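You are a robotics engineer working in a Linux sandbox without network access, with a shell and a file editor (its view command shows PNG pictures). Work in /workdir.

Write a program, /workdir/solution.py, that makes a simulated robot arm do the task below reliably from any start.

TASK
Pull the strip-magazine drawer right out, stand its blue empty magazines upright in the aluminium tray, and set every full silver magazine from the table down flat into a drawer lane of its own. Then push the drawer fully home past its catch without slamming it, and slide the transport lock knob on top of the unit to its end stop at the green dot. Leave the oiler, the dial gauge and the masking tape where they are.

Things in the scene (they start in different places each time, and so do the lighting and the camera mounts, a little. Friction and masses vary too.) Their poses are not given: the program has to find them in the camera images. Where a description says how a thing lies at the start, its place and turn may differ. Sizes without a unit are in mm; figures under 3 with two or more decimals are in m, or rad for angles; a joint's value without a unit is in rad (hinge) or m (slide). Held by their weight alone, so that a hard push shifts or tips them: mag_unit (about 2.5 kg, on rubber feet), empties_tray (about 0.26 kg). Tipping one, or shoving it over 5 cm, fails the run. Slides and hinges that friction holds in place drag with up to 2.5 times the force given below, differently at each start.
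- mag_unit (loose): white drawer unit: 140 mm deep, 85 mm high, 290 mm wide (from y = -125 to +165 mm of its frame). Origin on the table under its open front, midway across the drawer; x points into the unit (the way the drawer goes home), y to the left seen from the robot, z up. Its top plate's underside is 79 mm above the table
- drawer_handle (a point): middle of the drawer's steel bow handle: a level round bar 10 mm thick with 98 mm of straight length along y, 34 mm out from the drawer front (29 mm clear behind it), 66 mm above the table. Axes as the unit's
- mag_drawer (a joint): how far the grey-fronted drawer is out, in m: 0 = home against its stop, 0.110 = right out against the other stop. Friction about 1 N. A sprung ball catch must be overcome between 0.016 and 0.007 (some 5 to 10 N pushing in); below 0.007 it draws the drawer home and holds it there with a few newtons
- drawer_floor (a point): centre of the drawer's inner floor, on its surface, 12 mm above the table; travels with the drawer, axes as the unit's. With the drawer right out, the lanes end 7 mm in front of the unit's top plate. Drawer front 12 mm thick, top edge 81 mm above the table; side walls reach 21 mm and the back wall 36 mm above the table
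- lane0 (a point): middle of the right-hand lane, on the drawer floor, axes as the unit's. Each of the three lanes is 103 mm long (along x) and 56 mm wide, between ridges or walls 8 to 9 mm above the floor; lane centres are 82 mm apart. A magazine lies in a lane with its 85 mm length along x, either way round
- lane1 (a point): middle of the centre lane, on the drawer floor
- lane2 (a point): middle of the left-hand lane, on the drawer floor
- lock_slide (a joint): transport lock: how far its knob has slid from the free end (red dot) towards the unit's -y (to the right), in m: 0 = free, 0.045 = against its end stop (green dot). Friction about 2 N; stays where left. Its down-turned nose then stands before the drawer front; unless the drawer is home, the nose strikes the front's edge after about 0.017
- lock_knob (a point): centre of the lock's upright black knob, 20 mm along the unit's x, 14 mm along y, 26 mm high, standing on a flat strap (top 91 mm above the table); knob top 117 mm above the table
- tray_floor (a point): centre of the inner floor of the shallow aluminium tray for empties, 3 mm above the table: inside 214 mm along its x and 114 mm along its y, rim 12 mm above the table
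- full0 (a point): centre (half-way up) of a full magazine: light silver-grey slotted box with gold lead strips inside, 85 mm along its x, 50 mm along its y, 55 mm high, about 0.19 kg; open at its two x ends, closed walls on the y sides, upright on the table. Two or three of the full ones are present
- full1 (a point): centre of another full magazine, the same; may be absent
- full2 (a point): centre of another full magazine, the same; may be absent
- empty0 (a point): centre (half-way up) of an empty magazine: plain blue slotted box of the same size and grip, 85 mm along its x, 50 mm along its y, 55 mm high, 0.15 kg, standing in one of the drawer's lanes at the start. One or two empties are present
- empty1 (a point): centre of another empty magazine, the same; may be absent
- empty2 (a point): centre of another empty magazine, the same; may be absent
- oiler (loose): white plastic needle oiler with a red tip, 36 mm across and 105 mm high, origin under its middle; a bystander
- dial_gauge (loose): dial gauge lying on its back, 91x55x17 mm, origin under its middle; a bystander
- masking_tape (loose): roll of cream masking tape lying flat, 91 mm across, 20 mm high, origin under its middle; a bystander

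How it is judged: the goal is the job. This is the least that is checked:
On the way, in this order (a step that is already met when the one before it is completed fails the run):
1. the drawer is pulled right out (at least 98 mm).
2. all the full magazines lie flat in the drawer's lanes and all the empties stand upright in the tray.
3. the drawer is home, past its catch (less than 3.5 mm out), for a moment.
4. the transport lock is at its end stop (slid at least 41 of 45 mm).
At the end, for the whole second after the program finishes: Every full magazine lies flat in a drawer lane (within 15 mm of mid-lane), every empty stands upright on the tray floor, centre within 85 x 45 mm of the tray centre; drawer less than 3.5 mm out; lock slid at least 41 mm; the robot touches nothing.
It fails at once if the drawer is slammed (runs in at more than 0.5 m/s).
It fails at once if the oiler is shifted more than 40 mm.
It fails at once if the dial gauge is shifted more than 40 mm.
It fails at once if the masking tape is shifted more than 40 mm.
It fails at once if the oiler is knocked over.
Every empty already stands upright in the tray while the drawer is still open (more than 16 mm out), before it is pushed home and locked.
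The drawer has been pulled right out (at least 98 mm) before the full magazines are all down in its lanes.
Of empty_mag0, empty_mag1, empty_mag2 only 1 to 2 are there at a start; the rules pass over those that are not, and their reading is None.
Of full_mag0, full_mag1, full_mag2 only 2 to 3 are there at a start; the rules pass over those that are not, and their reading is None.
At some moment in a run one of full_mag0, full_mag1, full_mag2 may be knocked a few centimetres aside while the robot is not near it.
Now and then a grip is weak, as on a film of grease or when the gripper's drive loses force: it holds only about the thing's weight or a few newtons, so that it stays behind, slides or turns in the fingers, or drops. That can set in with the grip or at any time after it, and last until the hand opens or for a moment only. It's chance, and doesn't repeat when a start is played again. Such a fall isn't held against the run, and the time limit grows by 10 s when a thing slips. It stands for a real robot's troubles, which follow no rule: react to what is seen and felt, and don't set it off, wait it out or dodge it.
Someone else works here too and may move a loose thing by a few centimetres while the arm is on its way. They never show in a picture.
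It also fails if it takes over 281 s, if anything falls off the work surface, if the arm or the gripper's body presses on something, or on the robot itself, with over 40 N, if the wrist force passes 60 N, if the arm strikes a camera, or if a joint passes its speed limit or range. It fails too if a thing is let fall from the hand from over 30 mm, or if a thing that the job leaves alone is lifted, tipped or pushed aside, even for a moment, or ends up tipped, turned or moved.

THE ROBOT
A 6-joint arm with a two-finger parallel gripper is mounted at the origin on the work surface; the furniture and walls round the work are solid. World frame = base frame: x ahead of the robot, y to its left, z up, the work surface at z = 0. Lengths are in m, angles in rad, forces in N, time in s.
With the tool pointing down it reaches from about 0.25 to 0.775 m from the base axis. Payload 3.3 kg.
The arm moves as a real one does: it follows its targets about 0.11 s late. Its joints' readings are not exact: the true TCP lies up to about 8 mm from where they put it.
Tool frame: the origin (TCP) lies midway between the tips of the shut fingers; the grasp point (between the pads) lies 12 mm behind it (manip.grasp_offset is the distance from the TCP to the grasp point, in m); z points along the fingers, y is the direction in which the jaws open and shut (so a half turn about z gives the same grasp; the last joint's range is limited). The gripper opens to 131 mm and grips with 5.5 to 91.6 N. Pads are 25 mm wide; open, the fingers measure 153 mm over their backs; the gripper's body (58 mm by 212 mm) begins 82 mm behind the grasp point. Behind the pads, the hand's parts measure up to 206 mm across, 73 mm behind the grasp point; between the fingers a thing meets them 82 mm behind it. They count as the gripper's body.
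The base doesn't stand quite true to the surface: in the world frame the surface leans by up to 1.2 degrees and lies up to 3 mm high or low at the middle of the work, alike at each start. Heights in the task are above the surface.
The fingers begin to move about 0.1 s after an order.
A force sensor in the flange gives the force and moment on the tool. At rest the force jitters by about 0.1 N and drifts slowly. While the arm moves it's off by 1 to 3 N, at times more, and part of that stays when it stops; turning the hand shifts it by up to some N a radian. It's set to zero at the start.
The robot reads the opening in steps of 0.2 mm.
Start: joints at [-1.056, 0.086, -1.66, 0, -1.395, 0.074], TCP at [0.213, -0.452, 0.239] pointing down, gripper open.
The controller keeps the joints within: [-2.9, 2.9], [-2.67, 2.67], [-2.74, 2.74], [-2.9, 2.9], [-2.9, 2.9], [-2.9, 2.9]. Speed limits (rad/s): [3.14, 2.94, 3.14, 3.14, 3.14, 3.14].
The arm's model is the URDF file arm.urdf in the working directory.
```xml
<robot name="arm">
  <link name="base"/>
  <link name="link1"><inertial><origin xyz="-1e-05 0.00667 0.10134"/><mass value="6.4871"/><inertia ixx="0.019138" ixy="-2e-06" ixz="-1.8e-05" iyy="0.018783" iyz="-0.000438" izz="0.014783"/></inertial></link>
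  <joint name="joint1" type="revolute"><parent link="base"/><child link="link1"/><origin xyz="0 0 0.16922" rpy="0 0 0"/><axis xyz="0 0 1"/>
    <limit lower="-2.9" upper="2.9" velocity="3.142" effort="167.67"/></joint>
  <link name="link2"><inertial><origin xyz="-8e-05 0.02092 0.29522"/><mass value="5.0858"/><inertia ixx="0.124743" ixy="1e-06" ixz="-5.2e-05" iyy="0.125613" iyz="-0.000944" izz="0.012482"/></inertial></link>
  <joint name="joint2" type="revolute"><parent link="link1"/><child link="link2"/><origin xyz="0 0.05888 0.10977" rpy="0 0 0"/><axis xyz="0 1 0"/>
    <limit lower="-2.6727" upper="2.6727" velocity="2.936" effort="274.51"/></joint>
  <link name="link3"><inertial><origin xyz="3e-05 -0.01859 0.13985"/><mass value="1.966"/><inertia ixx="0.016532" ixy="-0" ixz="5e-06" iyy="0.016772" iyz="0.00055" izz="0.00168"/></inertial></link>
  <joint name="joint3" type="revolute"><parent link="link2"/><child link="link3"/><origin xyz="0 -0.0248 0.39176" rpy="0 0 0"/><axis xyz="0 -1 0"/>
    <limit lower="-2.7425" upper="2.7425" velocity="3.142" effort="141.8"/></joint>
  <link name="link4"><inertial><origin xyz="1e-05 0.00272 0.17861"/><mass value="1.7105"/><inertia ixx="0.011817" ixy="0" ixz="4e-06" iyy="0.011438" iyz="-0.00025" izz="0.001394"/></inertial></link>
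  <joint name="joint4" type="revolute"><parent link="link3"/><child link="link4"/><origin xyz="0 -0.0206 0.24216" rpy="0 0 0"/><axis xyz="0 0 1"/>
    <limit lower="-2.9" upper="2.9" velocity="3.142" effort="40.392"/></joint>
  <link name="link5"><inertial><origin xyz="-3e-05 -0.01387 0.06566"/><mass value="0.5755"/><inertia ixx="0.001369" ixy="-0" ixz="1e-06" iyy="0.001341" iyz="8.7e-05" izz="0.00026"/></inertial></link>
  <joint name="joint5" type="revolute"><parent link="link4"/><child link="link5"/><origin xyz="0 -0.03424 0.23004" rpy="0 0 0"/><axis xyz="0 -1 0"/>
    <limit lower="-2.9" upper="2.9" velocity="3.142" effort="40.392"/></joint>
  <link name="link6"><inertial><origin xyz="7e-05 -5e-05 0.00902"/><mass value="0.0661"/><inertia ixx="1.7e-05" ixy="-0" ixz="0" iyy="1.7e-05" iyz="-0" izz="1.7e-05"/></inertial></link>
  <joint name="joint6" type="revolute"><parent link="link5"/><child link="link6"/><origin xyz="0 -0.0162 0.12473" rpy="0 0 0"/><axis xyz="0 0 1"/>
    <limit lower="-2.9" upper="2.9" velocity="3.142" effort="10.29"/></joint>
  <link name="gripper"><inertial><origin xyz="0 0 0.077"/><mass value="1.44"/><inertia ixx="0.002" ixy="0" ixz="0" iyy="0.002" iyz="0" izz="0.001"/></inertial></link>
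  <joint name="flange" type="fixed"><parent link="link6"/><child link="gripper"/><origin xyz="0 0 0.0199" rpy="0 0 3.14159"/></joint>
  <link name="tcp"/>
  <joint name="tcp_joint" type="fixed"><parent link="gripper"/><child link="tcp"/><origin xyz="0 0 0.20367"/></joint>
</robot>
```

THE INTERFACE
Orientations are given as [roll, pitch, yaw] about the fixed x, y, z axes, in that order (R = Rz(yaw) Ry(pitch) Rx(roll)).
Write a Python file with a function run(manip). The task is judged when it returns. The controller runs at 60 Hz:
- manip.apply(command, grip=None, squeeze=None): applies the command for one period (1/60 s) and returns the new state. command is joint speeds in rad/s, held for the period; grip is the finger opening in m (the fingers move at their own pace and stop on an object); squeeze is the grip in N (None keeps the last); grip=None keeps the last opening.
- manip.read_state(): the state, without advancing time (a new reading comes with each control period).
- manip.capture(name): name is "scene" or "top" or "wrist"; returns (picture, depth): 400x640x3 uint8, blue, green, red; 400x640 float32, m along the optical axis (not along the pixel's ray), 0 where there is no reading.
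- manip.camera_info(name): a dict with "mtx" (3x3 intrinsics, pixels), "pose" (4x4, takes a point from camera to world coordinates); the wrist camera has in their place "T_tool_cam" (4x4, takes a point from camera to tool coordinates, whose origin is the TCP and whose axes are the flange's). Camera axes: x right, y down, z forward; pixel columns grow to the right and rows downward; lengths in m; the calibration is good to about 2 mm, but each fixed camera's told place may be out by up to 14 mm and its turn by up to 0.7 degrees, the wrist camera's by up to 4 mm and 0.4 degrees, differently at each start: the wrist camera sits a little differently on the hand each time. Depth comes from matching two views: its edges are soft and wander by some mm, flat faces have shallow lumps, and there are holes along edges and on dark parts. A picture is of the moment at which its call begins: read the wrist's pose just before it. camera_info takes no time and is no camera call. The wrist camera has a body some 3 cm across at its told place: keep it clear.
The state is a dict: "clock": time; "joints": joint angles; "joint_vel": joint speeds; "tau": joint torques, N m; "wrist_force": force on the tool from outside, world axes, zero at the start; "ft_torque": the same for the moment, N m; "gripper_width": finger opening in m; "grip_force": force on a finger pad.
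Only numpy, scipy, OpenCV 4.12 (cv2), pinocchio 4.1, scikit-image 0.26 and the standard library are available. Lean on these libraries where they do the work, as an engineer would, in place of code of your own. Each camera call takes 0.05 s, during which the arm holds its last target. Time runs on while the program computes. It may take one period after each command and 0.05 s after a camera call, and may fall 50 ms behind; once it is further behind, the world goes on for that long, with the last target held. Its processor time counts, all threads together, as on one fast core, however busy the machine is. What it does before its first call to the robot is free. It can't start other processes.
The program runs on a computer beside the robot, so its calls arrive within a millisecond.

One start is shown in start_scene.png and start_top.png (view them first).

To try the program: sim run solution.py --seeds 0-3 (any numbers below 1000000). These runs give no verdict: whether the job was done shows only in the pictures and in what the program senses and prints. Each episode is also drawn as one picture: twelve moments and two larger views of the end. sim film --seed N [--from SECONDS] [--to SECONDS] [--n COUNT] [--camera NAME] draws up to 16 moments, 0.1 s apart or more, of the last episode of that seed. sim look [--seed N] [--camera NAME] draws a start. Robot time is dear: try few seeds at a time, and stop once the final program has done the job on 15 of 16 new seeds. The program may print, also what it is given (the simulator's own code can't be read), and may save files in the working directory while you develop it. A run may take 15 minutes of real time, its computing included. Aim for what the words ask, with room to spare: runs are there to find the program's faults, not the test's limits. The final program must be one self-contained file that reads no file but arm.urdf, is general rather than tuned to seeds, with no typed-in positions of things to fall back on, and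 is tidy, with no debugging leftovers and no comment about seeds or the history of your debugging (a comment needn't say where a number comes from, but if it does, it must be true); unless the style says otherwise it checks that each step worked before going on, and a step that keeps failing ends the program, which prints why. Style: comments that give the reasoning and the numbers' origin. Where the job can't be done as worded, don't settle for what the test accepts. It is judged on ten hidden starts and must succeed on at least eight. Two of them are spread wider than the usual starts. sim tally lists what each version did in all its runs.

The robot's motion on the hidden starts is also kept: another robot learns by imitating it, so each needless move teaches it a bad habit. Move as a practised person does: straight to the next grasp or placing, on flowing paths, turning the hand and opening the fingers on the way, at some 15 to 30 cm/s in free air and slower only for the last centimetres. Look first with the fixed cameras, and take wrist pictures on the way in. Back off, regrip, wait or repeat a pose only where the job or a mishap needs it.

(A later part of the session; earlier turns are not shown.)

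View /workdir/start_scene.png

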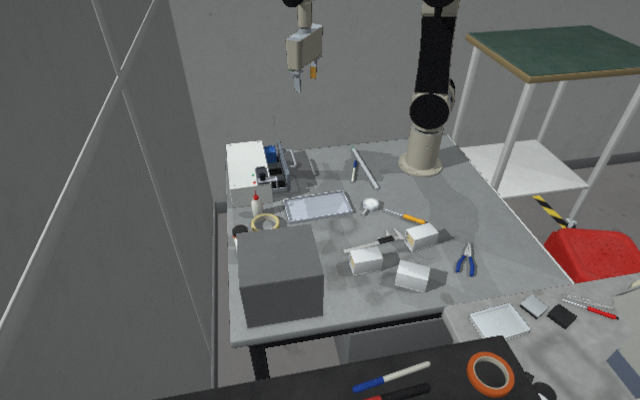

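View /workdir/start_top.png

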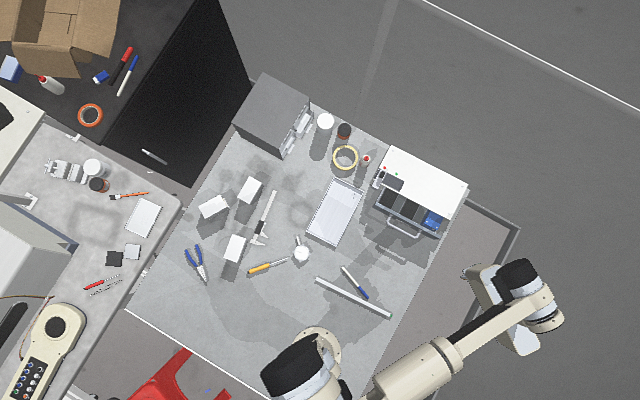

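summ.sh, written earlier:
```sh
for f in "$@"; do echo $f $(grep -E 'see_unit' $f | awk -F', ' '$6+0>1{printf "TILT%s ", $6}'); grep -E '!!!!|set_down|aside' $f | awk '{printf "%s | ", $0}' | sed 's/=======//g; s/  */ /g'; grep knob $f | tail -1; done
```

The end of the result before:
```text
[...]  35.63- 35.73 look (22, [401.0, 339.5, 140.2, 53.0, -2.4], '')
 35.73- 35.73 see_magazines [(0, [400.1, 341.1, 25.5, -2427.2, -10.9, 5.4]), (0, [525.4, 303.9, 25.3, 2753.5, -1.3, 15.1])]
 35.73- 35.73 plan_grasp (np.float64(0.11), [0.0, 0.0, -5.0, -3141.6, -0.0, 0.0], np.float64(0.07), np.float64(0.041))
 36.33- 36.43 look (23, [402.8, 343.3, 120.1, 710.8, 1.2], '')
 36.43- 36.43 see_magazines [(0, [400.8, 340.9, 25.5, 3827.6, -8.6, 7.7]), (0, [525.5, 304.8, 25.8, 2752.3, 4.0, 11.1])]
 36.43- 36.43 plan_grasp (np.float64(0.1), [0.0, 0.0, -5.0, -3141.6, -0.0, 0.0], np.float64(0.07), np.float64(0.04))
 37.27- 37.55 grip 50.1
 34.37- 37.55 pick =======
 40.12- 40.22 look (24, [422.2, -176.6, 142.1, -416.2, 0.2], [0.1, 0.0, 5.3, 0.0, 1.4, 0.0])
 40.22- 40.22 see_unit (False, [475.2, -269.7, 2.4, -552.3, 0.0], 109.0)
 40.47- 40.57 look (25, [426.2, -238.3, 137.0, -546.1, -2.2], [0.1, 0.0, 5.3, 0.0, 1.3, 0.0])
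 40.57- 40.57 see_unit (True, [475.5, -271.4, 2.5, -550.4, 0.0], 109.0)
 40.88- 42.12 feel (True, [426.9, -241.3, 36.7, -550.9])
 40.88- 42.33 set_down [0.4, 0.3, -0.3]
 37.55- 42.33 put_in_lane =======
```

```bash
cd /workdir && wc -l solution.py && sed -n 1,520p solution.py
```

```bash
cd /workdir && sed -n 520,1000p solution.py
```

```bash
cd /workdir && sed -n 1000,1500p solution.py; cat mkdev.py summ.sh ed.py
```

```text
1461 solution.py
"""Exchange the strip magazines in a drawer unit, then shut and lock the drawer.

The fixed cameras give the layout to a centimetre or two. The wrist camera corrects
every goal on the way in, which also cancels the arm's own position error, and the
force sensor ends every move that runs against something. Each step is chosen from
what is known at the time, so a mishap only leads to another choice.

All poses are 4x4 matrices in the table frame: the base frame, leant so that z is
square to the table. The hand frame is the tool frame turned over about x: its z points
up the fingers and its x towards the wrist camera. Units are m, rad, N and s. Sizes are
from the task sheet unless a comment says otherwise.
"""
from collections import Counter
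from dataclasses import dataclass
from itertools import product

import cv2
import numpy as np
import pinocchio as pin
from scipy.optimize import least_squares
from scipy.spatial import cKDTree
from scipy.spatial.transform import Rotation

cv2.setNumThreads(1)

# Drawer unit, in its own frame.
UNIT_DEPTH, UNIT_RIGHT, UNIT_LEFT, UNIT_TOP = 0.140, -0.125, 0.165, 0.085
DRAWER_TRAVEL, DRAWER_FLOOR, FRONT_TOP, FRONT_THICKNESS = 0.110, 0.012, 0.081, 0.012
BAR_X, BAR_Z, BAR_THICKNESS = -FRONT_THICKNESS - 0.034, 0.066, 0.010  # drawer home
LANE_LENGTH, LANE_YS = 0.103, (-0.082, 0.0, 0.082)
STRAP_TOP, KNOB_TOP, KNOB_LENGTH = 0.091, 0.117, 0.020
# Measured in wrist pictures: the knob's track, and the 10 mm dots that mark its ends.
KNOB_X, DOT_X, RED_DOT_Y, GREEN_DOT_Y, DOT_AREA = 0.026, 0.056, 0.1483, 0.1033, 78e-6
OPEN_ENOUGH = 0.102  # a magazine passes the top plate with 8 mm to spare at either end
HOME_ENOUGH = 0.005  # a reading's error; short of the catch the drawer is over 7 mm out

TRAY_SIZE, TRAY_FLOOR, TRAY_RIM = np.array([0.214, 0.114]), 0.003, 0.012
TRAY_SLOT = 0.051    # two empties end to end: 17 mm between them, 13 mm to the rim
MAG_SIZE = np.array([0.085, 0.050, 0.055])

# Hand. Heights are above the finger tips.
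PAD_WIDTH, FINGER_THICKNESS = 0.025, 0.011
BODY_HALF = np.array([0.029, 0.106])
CARRIER_Z, BODY_Z, FLANGE_Z, WRIST_Z = 0.085, 0.094, 0.204, 0.348  # the last two: arm.urdf
GRIP_DEPTH = 0.005   # tips this far below a magazine's centre: 22 mm above its base,
                     # over the ridges, the tray's rim and the tools on the table
SQUEEZE = 20.0       # ten times a magazine's weight

# Motion.
DT = 1 / 60
RAMP = 0.35          # time taken to speed up or slow down
FAST, LIFT, NEAR, SLOW, CREEP = 0.28, 0.20, 0.12, 0.04, 0.010
TURN_RATE = 1.4
CRUISE_Z = 0.14      # tips pass 23 mm over the knob, a held magazine 26 mm over the strap
BUMP_FORCE = 12.0    # far above the 1 to 3 N by which the sensor errs in motion
PUSH_LIMIT = 20.0    # catch and friction take up to 13 N; the unit weighs 25 N
TIME_LIMIT = 260.0   # no step is begun that might overrun the 281 s
MAX_TRIES = 6

FLIP = np.diag([1.0, -1.0, -1.0, 1.0])  # tool frame <-> hand frame
HALF_TURNS = [np.diag([x, y, x * y, 1.0]) for x in (1, -1) for y in (1, -1)]
UP = np.array([0.0, 0.0, 1.0])


class Retry(Exception):
    """A step went wrong; the job is planned afresh from what is now known."""


class Dropped(Retry):
    """The fingers have shut on nothing."""


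class GiveUp(Exception):
    """The job cannot go on."""


# ------------------------------------------------------------------------ geometry

def pose(x=0.0, y=0.0, z=0.0, yaw=0.0, pitch=0.0, roll=0.0):
    T = np.eye(4)
    T[:3, :3] = pin.rpy.rpyToMatrix(float(roll), float(pitch), float(yaw))
    T[:3, 3] = x, y, z
    return T


def wrap(angle):
    return (angle + np.pi) % (2 * np.pi) - np.pi


def yaw_of(T):
    return np.arctan2(T[1, 0], T[0, 0])


def bearing_of(T):
    return np.arctan2(T[1, 3], T[0, 3])


def coords(T):
    """(x, y, z, yaw, pitch, roll), the yaw within half a turn of the arm's direction,
    which is where the last joint has its range."""
    roll, pitch, yaw = pin.rpy.matrixToRpy(T[:3, :3].copy())
    return np.array([*T[:3, 3], bearing_of(T) + wrap(yaw - bearing_of(T)), pitch, roll])


def levelled(T):
    return pose(*T[:3, 3], yaw_of(T))


def to_table(T, points):
    return np.asarray(points) @ T[:3, :3].T + T[:3, 3]


def to_local(T, points):
    return (np.asarray(points) - T[:3, 3]) @ T[:3, :3]


def distance(A, B):
    return np.linalg.norm(A[:2, 3] - B[:2, 3])


def grid(xs, ys):
    return np.dstack(np.meshgrid(xs, ys))


def fit_plane(points, bands):
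    """z = a x + b y + c, refitted to the points within each narrowing band."""
    A = np.column_stack([points[:, :2], np.ones(len(points))]).astype(float)
    plane = np.array([0.0, 0.0, np.median(points[:, 2])])
    for band in bands:
        near = np.abs(points[:, 2] - A @ plane) < band
        plane = np.linalg.lstsq(A[near], points[near, 2], rcond=None)[0]
    return plane


def plane_frame(plane, xy=(0.0, 0.0)):
    """A frame in the plane above xy, leant by the shortest rotation."""
    T = pose(*xy, plane @ [*xy, 1.0])
    T[:3, :3] = Rotation.align_vectors([[-plane[0], -plane[1], 1.0]], [UP])[0].as_matrix()
    return T


def largest_blob(mask):
    count, labels, stats, _ = cv2.connectedComponentsWithStats(mask.astype(np.uint8))
    return labels == 1 + np.argmax(stats[1:, cv2.CC_STAT_AREA]) if count > 1 else mask


def bounding_rectangle(xy):
    """Centre, length, width and direction of the length of the smallest rectangle round
    points that fill it evenly. The outer 2 % on each side may be strays."""
    _, (a, b), angle = cv2.minAreaRect((xy * 1000).astype(np.float32))
    angles = np.radians(angle + (90 if b > a else 0) + np.arange(-12, 12.5))
    axes = np.array([[np.cos(angles), np.sin(angles)], [-np.sin(angles), np.cos(angles)]])
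    spans = np.einsum("aik,ni->kan", axes, xy[::1 + len(xy) // 1500])
    low, high = np.percentile(spans, [2, 98], axis=2)
    best = np.argmin(np.prod(high - low, axis=1))
    return (low + high)[best] @ axes[..., best] / 2, *((high - low)[best] / 0.96), angles[best]


def rectangle_gap(xy, centre, half):
    """Distance of points from an unturned rectangle, negative inside it."""
    d = np.abs(xy - centre) - half
    return np.linalg.norm(np.maximum(d, 0), axis=-1) + np.minimum(d.max(axis=-1), 0)


def best_box(terms, axis, yaws, allowed=None):
    """Template matching with boxes. Terms are (image over the grid of axis, box size in
    cells); returns the highest total of their box sums, and its place and yaw."""
    best = (-np.inf, None, None)
    for yaw in yaws:
        turn = cv2.getRotationMatrix2D(((len(axis) - 1) / 2,) * 2, np.degrees(yaw), 1)
        total = sum(cv2.boxFilter(cv2.warpAffine(image.astype(np.float32), turn, image.shape),
                                  -1, size, normalize=False) for image, size in terms)
        _, score, _, cell = cv2.minMaxLoc(total, allowed)
        if score > best[0]:
            cell = cv2.invertAffineTransform(turn) @ [*cell, 1]
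            best = (score, axis[0] + (axis[1] - axis[0]) * cell, yaw)
    return best


def inside(outline, xy):
    """How far a place lies inside a polygon."""
    return cv2.pointPolygonTest(outline, (float(xy[0]), float(xy[1])), True)


# ---------------------------------------------------------------------- perception

class View:
    """One picture as a grid of points, with heights above the table seen in it."""

    def __init__(self, picture, depth, mtx, camera, stride=1):
        self.picture, self.mtx, self.camera, self.stride = picture, mtx, camera, stride
        self.colour = picture[::stride, ::stride]
        depth = cv2.medianBlur(depth, 3)[::stride, ::stride]  # fills one-pixel holes
        self.depth = np.where(depth > 0, depth, np.float32(np.nan))
        rows, columns = (np.arange(0, n, stride, dtype=np.float32) for n in picture.shape[:2])
        rays = cv2.merge([self.depth * np.float32((columns - mtx[0, 2]) / mtx[0, 0]),
                          self.depth * np.float32((rows - mtx[1, 2]) / mtx[1, 1])[:, None],
                          self.depth])
        self.xyz = cv2.transform(rays, camera[:3])
        # The table is the commonest height within the cameras' error of zero.
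        sample = self.xyz[::4, ::4].reshape(-1, 3)
        sample = sample[np.abs(sample[:, 2]) < 0.035]
        self.plane = np.zeros(3)
        if len(sample) > 100:
            self.plane = fit_plane(sample, (0.010, 0.006, 0.004, 0.003))
        self.ground = plane_frame(self.plane)
        self.height = self.local(self.ground)[..., 2]

    def local(self, frame):
        return cv2.transform(self.xyz, np.linalg.inv(frame)[:3])

    def hide(self, mask):
        """Blank some points, and the soft edge that trails from them."""
        mask = cv2.dilate(mask.astype(np.uint8), np.ones((5, 5))) > 0
        self.xyz[mask], self.height[mask] = np.nan, np.nan

    def on_ground(self, xy, yaw):
        return pose(*xy, self.plane @ [*xy, 1.0], yaw)

    def points(self, frame, xs, ys, zs):
        """The points within a box, in the box's frame."""
        local = self.local(frame)
        low, high = np.array([xs, ys, zs], float).T.tolist()
        return local[(cv2.inRange(local, tuple(low), tuple(high)) > 0) & np.isfinite(self.height)]

    def tops(self):
        """Points on flat tops above the table: no side faces, no soft edges."""
        height = np.nan_to_num(self.height)
        steady = cv2.morphologyEx(height, cv2.MORPH_GRADIENT, np.ones((3, 3))) < 0.006
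        return self.xyz[::2, ::2][(steady & (height > 0.012))[::2, ::2]]

    def sample(self, frame, xy, level):
        """Height in a frame, and colour, along the rays through a grid of places in it."""
        places = np.dstack([xy, np.full(xy.shape[:2], level)]).astype(np.float32)
        pixels = cv2.transform(places, self.mtx @ (np.linalg.inv(self.camera) @ frame)[:3])
        pixels = pixels[..., :2] / pixels[..., 2:]
        xyz = cv2.remap(self.xyz, pixels / self.stride, None, cv2.INTER_NEAREST,
                        borderValue=(np.nan,) * 3)
        colour = cv2.remap(self.picture, pixels, None, cv2.INTER_LINEAR)
        return cv2.transform(xyz, np.linalg.inv(frame)[2:3]), colour.astype(np.float32)


def is_blue(colours):
    blue, _, red = np.moveaxis(colours.astype(np.float32), -1, 0)
    return blue > 1.5 * red + 8


def log_brightness(colours):
    """On this scale an edge is as strong in shadow as in light."""
    return np.log(colours.sum(axis=-1) + 30)


def table_outline(view):
    """Convex outline of the table: the benches beside it stand at other heights."""
    level = cv2.morphologyEx((np.abs(view.height) < 0.008).astype(np.uint8),
                             cv2.MORPH_OPEN, np.ones((5, 5)))
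    return cv2.convexHull(view.xyz[largest_blob(level)][:, :2].copy())


def find_unit(view):
    """Rough pose of the unit from its top plate; its front faces the robot."""
    level = (np.abs(view.height - UNIT_TOP - 0.003) < 0.013).astype(np.uint8)
    level = cv2.morphologyEx(level, cv2.MORPH_CLOSE, np.ones((3, 3)))
    # Nine pixels are some 30 mm: this drops the drawer's front and the lock's strap.
    level = cv2.morphologyEx(level, cv2.MORPH_OPEN,
                             cv2.getStructuringElement(cv2.MORPH_ELLIPSE, (9, 9)))
    count, labels = cv2.connectedComponents(level)
    for label in range(1, count):
        xy = view.xyz[(labels == label) & np.isfinite(view.height)][:, :2]
        centre, length, width, angle = bounding_rectangle(xy)
        if abs(length - (UNIT_LEFT - UNIT_RIGHT)) < 0.03 and abs(width - UNIT_DEPTH) < 0.04:
            yaw = angle + np.pi / 2
            if centre @ [np.cos(yaw), np.sin(yaw)] < 0:
                yaw += np.pi
            return (view.on_ground(centre, yaw)
                    @ pose(width / 2 - UNIT_DEPTH, -(UNIT_LEFT + UNIT_RIGHT) / 2))
    return None


def plate_edges(view, unit, reach, with_front):
    """Rows of (x, y, outward normal, how far out the edge really lies) round the top
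    plate. Depth says which step is the plate's; the sharper colour edge says just where."""
    across = np.arange(UNIT_RIGHT + 0.012, 0.115, 0.005)  # stops short of the strap
    along = np.arange(0.012, UNIT_DEPTH - 0.01, 0.003)
    edges = np.array([(0.0, y, -1, 0) for y in across if with_front]
                     + [(UNIT_DEPTH, y, 1, 0) for y in across]
                     + [(x, UNIT_RIGHT, 0, -1) for x in along]
                     + [(x, UNIT_LEFT, 0, 1) for x in along if x > 0.05])  # behind the lock
    offsets, span = np.arange(-reach, reach, 0.0005), 12  # 6 mm each side must agree
    lines = edges[:, None, :2] + offsets[:, None] * edges[:, None, 2:]
    height, colour = view.sample(unit, lines, UNIT_TOP)
    on, below = np.abs(height - UNIT_TOP - 0.001) < 0.005, height < UNIT_TOP - 0.004
    fall = np.argmax(np.cumsum(on.astype(int) - below, axis=1), axis=1)
    row = np.arange(len(edges))[:, None]
    window = np.clip(fall[:, None] + np.arange(-span, span + 1), 1, len(offsets) - 2)
    seen = ((on[row, window[:, :span]].mean(axis=1) > 0.7)
            & (below[row, window[:, span:]].mean(axis=1) > 0.5)
            & (fall > span) & (fall < len(offsets) - span))
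    # Soft depth falls about 1 mm early. The colour edge nearest to that is the plate's,
    # not the strongest: the drawer's bright back wall shows just beside it.
    window, brightness = window[:, span - 3:span + 8], log_brightness(colour)
    contrast = np.abs(brightness[row, window + 1] - brightness[row, window - 1])
    contrast *= np.exp(-0.5 * (np.arange(-5, 6) / 2.0) ** 2) / (contrast + 0.15)
    weight = np.maximum(contrast - 0.6 * contrast.max(axis=1, keepdims=True), 0) + 1e-9
    found = (offsets[window] * weight).sum(axis=1) / weight.sum(axis=1)
    return np.column_stack([edges, found])[seen]


def plate_dots(view, unit):
    """The lock's two dots, as rows like those of plate_edges, eight each way per dot:
    from over the left lane they are all that tells the unit's sideways place."""
    cell = 0.001
    places = grid(np.arange(0.005, 0.105, cell), np.arange(0.05, 0.2, cell))
    height, colour = view.sample(unit, places, UNIT_TOP)
    on, green, red = np.abs(height - UNIT_TOP) < 0.006, colour[..., 1], colour[..., 2]
    rows = []
    for y, dot in ((RED_DOT_Y, red > 1.7 * green + 5), (GREEN_DOT_Y, green > 1.5 * red + 3)):
        dot = largest_blob(dot & on)
        if 0.8 < dot.sum() * cell ** 2 / DOT_AREA < 1.3:  # whole, neither cut off nor hidden
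            dx, dy = places[dot].mean(axis=0) - [DOT_X, y]
            rows += 8 * [(DOT_X, y, 1, 0, dx), (DOT_X, y, 0, 1, dy)]
    return np.reshape(rows, (-1, 5))


def refine_unit(view, unit, out, sideways):
    """The unit's pose from a wrist picture, or None if too little of it shows. Unless its
    `sideways` place matters, the front edge alone will do."""
    unit = levelled(unit)
    plate = view.points(unit, (0.005, 0.13), (-0.11, 0.14), (UNIT_TOP - 0.011, UNIT_TOP + 0.028))
    if len(plate) < 200:
        return None
    plate = plate[::max(1, len(plate) // 1500)]
    # Under a heavy drawer the unit can rock 6 degrees onto the drawer's front. Less than
    # 2 degrees is the camera's own error.
    slope = fit_plane(plate, (0.008, 0.004, 0.002))[0]
    unit = unit @ pose(pitch=-np.arctan(slope) if slope > 0.035 else 0.0)
    unit = unit @ pose(z=np.median(to_local(np.linalg.inv(levelled(unit)) @ unit, plate)[:, 2])
                       - UNIT_TOP)
    for reach in (0.055, 0.015):  # first wide enough for a unit that has been moved
        # The shut drawer's front is nearly flush with the plate and hides its edge.
        rows = np.vstack([plate_edges(view, unit, reach, out > 0.025), plate_dots(view, unit)])
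        places, normals, found = rows[:, :2], rows[:, 2:4], rows[:, 4]
        ends, sides = np.count_nonzero(normals, axis=0)
        if ends < 16 or (sideways and sides < 8):
            return None
        # Unknowns: shift, turn, and the depth's scale error about the camera's foot. The
        # last rows keep the sideways shift and the scale small where nothing tells them.
        turn = places[:, 0] * normals[:, 1] - places[:, 1] * normals[:, 0]
        spread = ((places - to_local(unit, view.camera[:3, 3])[:2]) * normals).sum(axis=1)
        A = np.vstack([np.column_stack([normals, turn, spread]), np.diag([0, 0.1, 0, 0.3])])
        b = np.append(found, np.zeros(4))
        x, y, yaw, _ = least_squares(lambda u: A @ u - b, np.linalg.lstsq(A, b, rcond=None)[0],
                                     lambda u: A, loss="soft_l1", f_scale=0.0005,
                                     max_nfev=12).x
        unit = unit @ pose(x, y, 0, yaw)
    return unit


def find_front(view, unit):
    """How far the drawer is out, to about 2 mm, from the top of its front; or None."""
    x = view.points(unit, (-0.15, -0.004), (-0.11, 0.11), (FRONT_TOP - 0.007, FRONT_TOP + 0.004))[:, 0]
    if len(x) < 80:
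        return None
    # The outer edge, as the inner one merges with the plate when the drawer is home. Seen
    # from behind only the inner face may show.
    outer, inner = np.percentile(x[np.abs(x - np.median(x)) < 0.011], [5, 92])
    return -inner if inner < -0.03 else -outer - FRONT_THICKNESS + 0.001


def find_bar(view, unit, out):
    """How far the drawer is out, to a millimetre, from the handle's bar; or None."""
    x = view.points(unit, (BAR_X - out - 0.02, BAR_X - out + 0.02), (-0.04, 0.04),
                    (BAR_Z - 0.002, BAR_Z + 0.009))[:, 0]
    return BAR_X - np.median(x) if len(x) > 40 else None


def find_knob(view, unit):
    """The knob's place in the unit's frame, from its top; or None."""
    xy = view.points(unit, (KNOB_X - 0.018, KNOB_X + 0.018), (GREEN_DOT_Y - 0.015, RED_DOT_Y + 0.015),
                     (KNOB_TOP - 0.008, KNOB_TOP + 0.005))[:, :2]
    return np.percentile(xy, [8, 92], axis=0).mean(axis=0) if len(xy) > 25 else None


def find_tray(view, centre, reach, yaws):
    """Pose of the tray: the outline that best follows both a low ridge and a colour edge."""
    cell = 0.003
    axis = np.arange(-reach - 0.14, reach + 0.14, cell)
    height, colour = view.sample(view.ground, grid(axis, axis) + centre, TRAY_RIM - 0.003)
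    # Anything taller than the rim, or off the table, is no evidence either way.
    usable = cv2.erode((np.abs(height - 0.004) < 0.014).astype(np.uint8), np.ones((3, 3)))
    height = np.where(usable, height, np.float32(0.002))
    ridge = cv2.GaussianBlur(height, (0, 0), 0.8) - cv2.GaussianBlur(height, (0, 0), 4)
    edge = cv2.morphologyEx(log_brightness(colour), cv2.MORPH_GRADIENT, np.ones((3, 3)))
    edge = np.minimum(edge / 0.12, 1)
    evidence = usable * (np.clip(ridge / 0.002, -1, 1.5)
                         + 0.7 * (edge - cv2.GaussianBlur(edge, (0, 0), 4)))
    # The sum round the outline, two cells wide, is the difference of two box sums.
    inner = tuple(2 * (TRAY_SIZE / 2 / cell).astype(int) + [1, -1])
    outer = (inner[0] + 4, inner[1] + 4)
    near = (np.linalg.norm(grid(axis, axis), axis=2) < reach).astype(np.uint8)
    score, offset, yaw = best_box([(evidence, outer), (-evidence, inner)], axis, yaws, near)
    # The mean evidence is about 0.9 on a whole tray and 0.5 on one that the hand half hides.
    found = score > 0.25 * (np.prod(outer) - np.prod(inner))
    return view.on_ground(centre + offset, yaw) if found else None


@dataclass(eq=False)
class Magazine:
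    pose: np.ndarray  # of its centre
    empty: bool
    placed: bool = False
    drift: tuple = (0.0, 0.0)  # the way it went after a fall

    @property
    def up(self):
        """Its most nearly vertical axis: 2 standing, 1 on its side, 0 on end."""
        return int(np.argmax(np.abs(self.pose[2, :3])))

    def update(self, T):
        """Take a pose known only up to half turns: the one nearest to the last."""
        self.pose = max((T @ turn for turn in HALF_TURNS), key=lambda S: np.trace(S[:3, :3].T @ self.pose[:3, :3]))

    def guess_top(self):
        """Top and base look alike, but a box that topples moves the way its top ends up."""
        if self.pose[:3, 2] @ (UP if self.up == 2 else [*self.drift, 0]) < 0:
            self.pose = self.pose @ pose(roll=np.pi)

    def outline(self):
        """Points round its uppermost face."""
        face = grid(*2 * [np.linspace(-0.5, 0.5, 9)])
        rim = face[np.abs(face).max(axis=2) == 0.5]
        side = 0.5 * np.sign(self.pose[2, self.up])
        return to_table(self.pose, np.insert(rim, self.up, side, axis=1) * MAG_SIZE)


@dataclass(eq=False)
class Face:
    """A flat upward patch, with z along its normal."""
    pose: np.ndarray
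    size: np.ndarray   # along its x and y
    falls: np.ndarray  # [axis, low or high side]: a real edge, not one that a finger hides
    blue: bool
    slack: float       # by how much its size may be wrong

    def magazine_pose(self, up, partly=False):
        """Pose of a magazine with this face on top and its axis `up` along the normal, or
        None if the size is wrong. If it may be `partly` hidden, the real edges place it."""
        full, whole = np.sort(np.delete(MAG_SIZE, up))[::-1], self.falls.all(axis=1)
        fits = []
        for yaw, size in ((0.0, full), (np.pi / 2, full[::-1])):
            missing = size - self.size
            may_miss = np.where(partly & (self.falls.sum(axis=1) == 1), 0.5 * size, self.slack)
            if np.all((missing > -self.slack) & (missing < may_miss)) and min(missing) < self.slack:
                shift = (self.falls[:, 0].astype(int) - self.falls[:, 1]) * missing / 2
                fits.append((np.abs(missing) @ np.where(whole, 1, 0.2), pose(*shift, 0, yaw)))
        if not fits:
            return None
        turn = (pose(pitch=-np.pi / 2), pose(roll=np.pi / 2), pose())[up]
        return self.pose @ min(fits, key=lambda fit: fit[0])[1] @ pose(z=-MAG_SIZE[up] / 2) @ turn


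def falling_sides(view, frame, size):
    """Which sides of a rectangle have lower ground just beyond them."""
    beyond = np.array([[np.insert([along * size[1 - axis]], axis, side * (size[axis] / 2 + 0.007))
                        for along in np.linspace(-0.4, 0.4, 9)]
                       for axis in (0, 1) for side in (-1, 1)])
    return ((view.sample(frame, beyond, 0.0)[0] < -0.004).mean(axis=1) > 0.3).reshape(2, 2)


def split_tops(view, frame, xy, pixel):
    """Poses of the magazines' tops that touch and so make one patch, xy in its frame. Each
    is the rectangle that best covers the patch and best borders on lower ground; what the
    hand hides may be either."""
    cell, radius = 0.0025, np.linalg.norm(xy, axis=1).max() + 0.03
    axis = np.arange(-radius, radius, cell)
    places = grid(axis, axis)
    on = cKDTree(xy).query(places, distance_upper_bound=pixel)[0] < pixel
    off = ~on & (view.sample(frame, places, 0.0)[0] < -0.006)
    inner, outer = (33, 19), (39, 25)  # cells: just inside a top, and 6 mm outside it
    tops, taken = [], np.zeros_like(on)
    while len(tops) < 3 and (on & ~taken).sum() > 0.3 * np.prod(inner):
        cover = np.select([taken | off, on], [-4.0, 1.0], 0.7)
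        _, centre, yaw = best_box([(cover - 1.5 * off, inner), (1.5 * off, outer)], axis,
                                  np.radians(np.arange(0, 180, 3)))
        gap = rectangle_gap((places - centre) @ pose(yaw=yaw)[:2, :2], 0, MAG_SIZE[:2] / 2)
        if np.mean((on & ~taken)[gap < 0]) < 0.3 or np.mean((off | taken)[gap < -0.003]) > 0.08:
            break
        tops.append(pose(*centre, 0, yaw))
        taken |= gap < -0.001
    return tops


def find_faces(view, unit, outline):
    """Flat upward patches of about a magazine's size, other than parts of the unit's top."""
    smooth = cv2.GaussianBlur(view.xyz, (5, 5), 1.2)
    x, y, z = cv2.split(np.cross(cv2.Sobel(smooth, -1, 1, 0), cv2.Sobel(smooth, -1, 0, 1)))
    flat = (z * z > 0.8 * (x * x + y * y)) & (view.height > 0.025) & (view.height < 0.16)
    flat = cv2.morphologyEx(flat.astype(np.uint8), cv2.MORPH_OPEN, np.ones((3, 3)))
    count, labels, stats, _ = cv2.connectedComponentsWithStats(flat, connectivity=4)
    faces, top_area = [], MAG_SIZE[0] * MAG_SIZE[1]
    for label in range(1, count):
        left, top, columns, rows, pixels = stats[label]
        if pixels < 60:
            continue
        crop = np.s_[max(top - 4, 0):top + rows + 4, max(left - 4, 0):left + columns + 4]
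        core, xyz = labels[crop] == label, view.xyz[crop]
        pixel = np.median(view.depth[crop][core]) * view.stride / view.mtx[0, 0]
        if pixels * pixel ** 2 > 3.5 * top_area:
            continue
        # The slope test wears the edges away: grow the patch back within its own plane.
        frame = plane_frame(fit_plane(xyz[core], (1.0, 0.005)), xyz[core].mean(axis=0)[:2])
        local = to_local(frame, xyz)
        to_core, to_others = (cv2.distanceTransform((~mask).astype(np.uint8), cv2.DIST_L2, 3)
                              for mask in (core, flat[crop] > core))
        patch = (to_core < np.minimum(to_others, 4)) & (np.abs(local[..., 2]) < 2.2 * pixel)
        if patch.sum() < 60:
            continue
        xy, blue = local[patch][:, :2], is_blue(view.colour[crop][patch])
        x, y, z = to_local(unit, frame[:3, 3])
        if 0 < x < UNIT_DEPTH and UNIT_RIGHT < y < UNIT_LEFT and z < 0.1:
```

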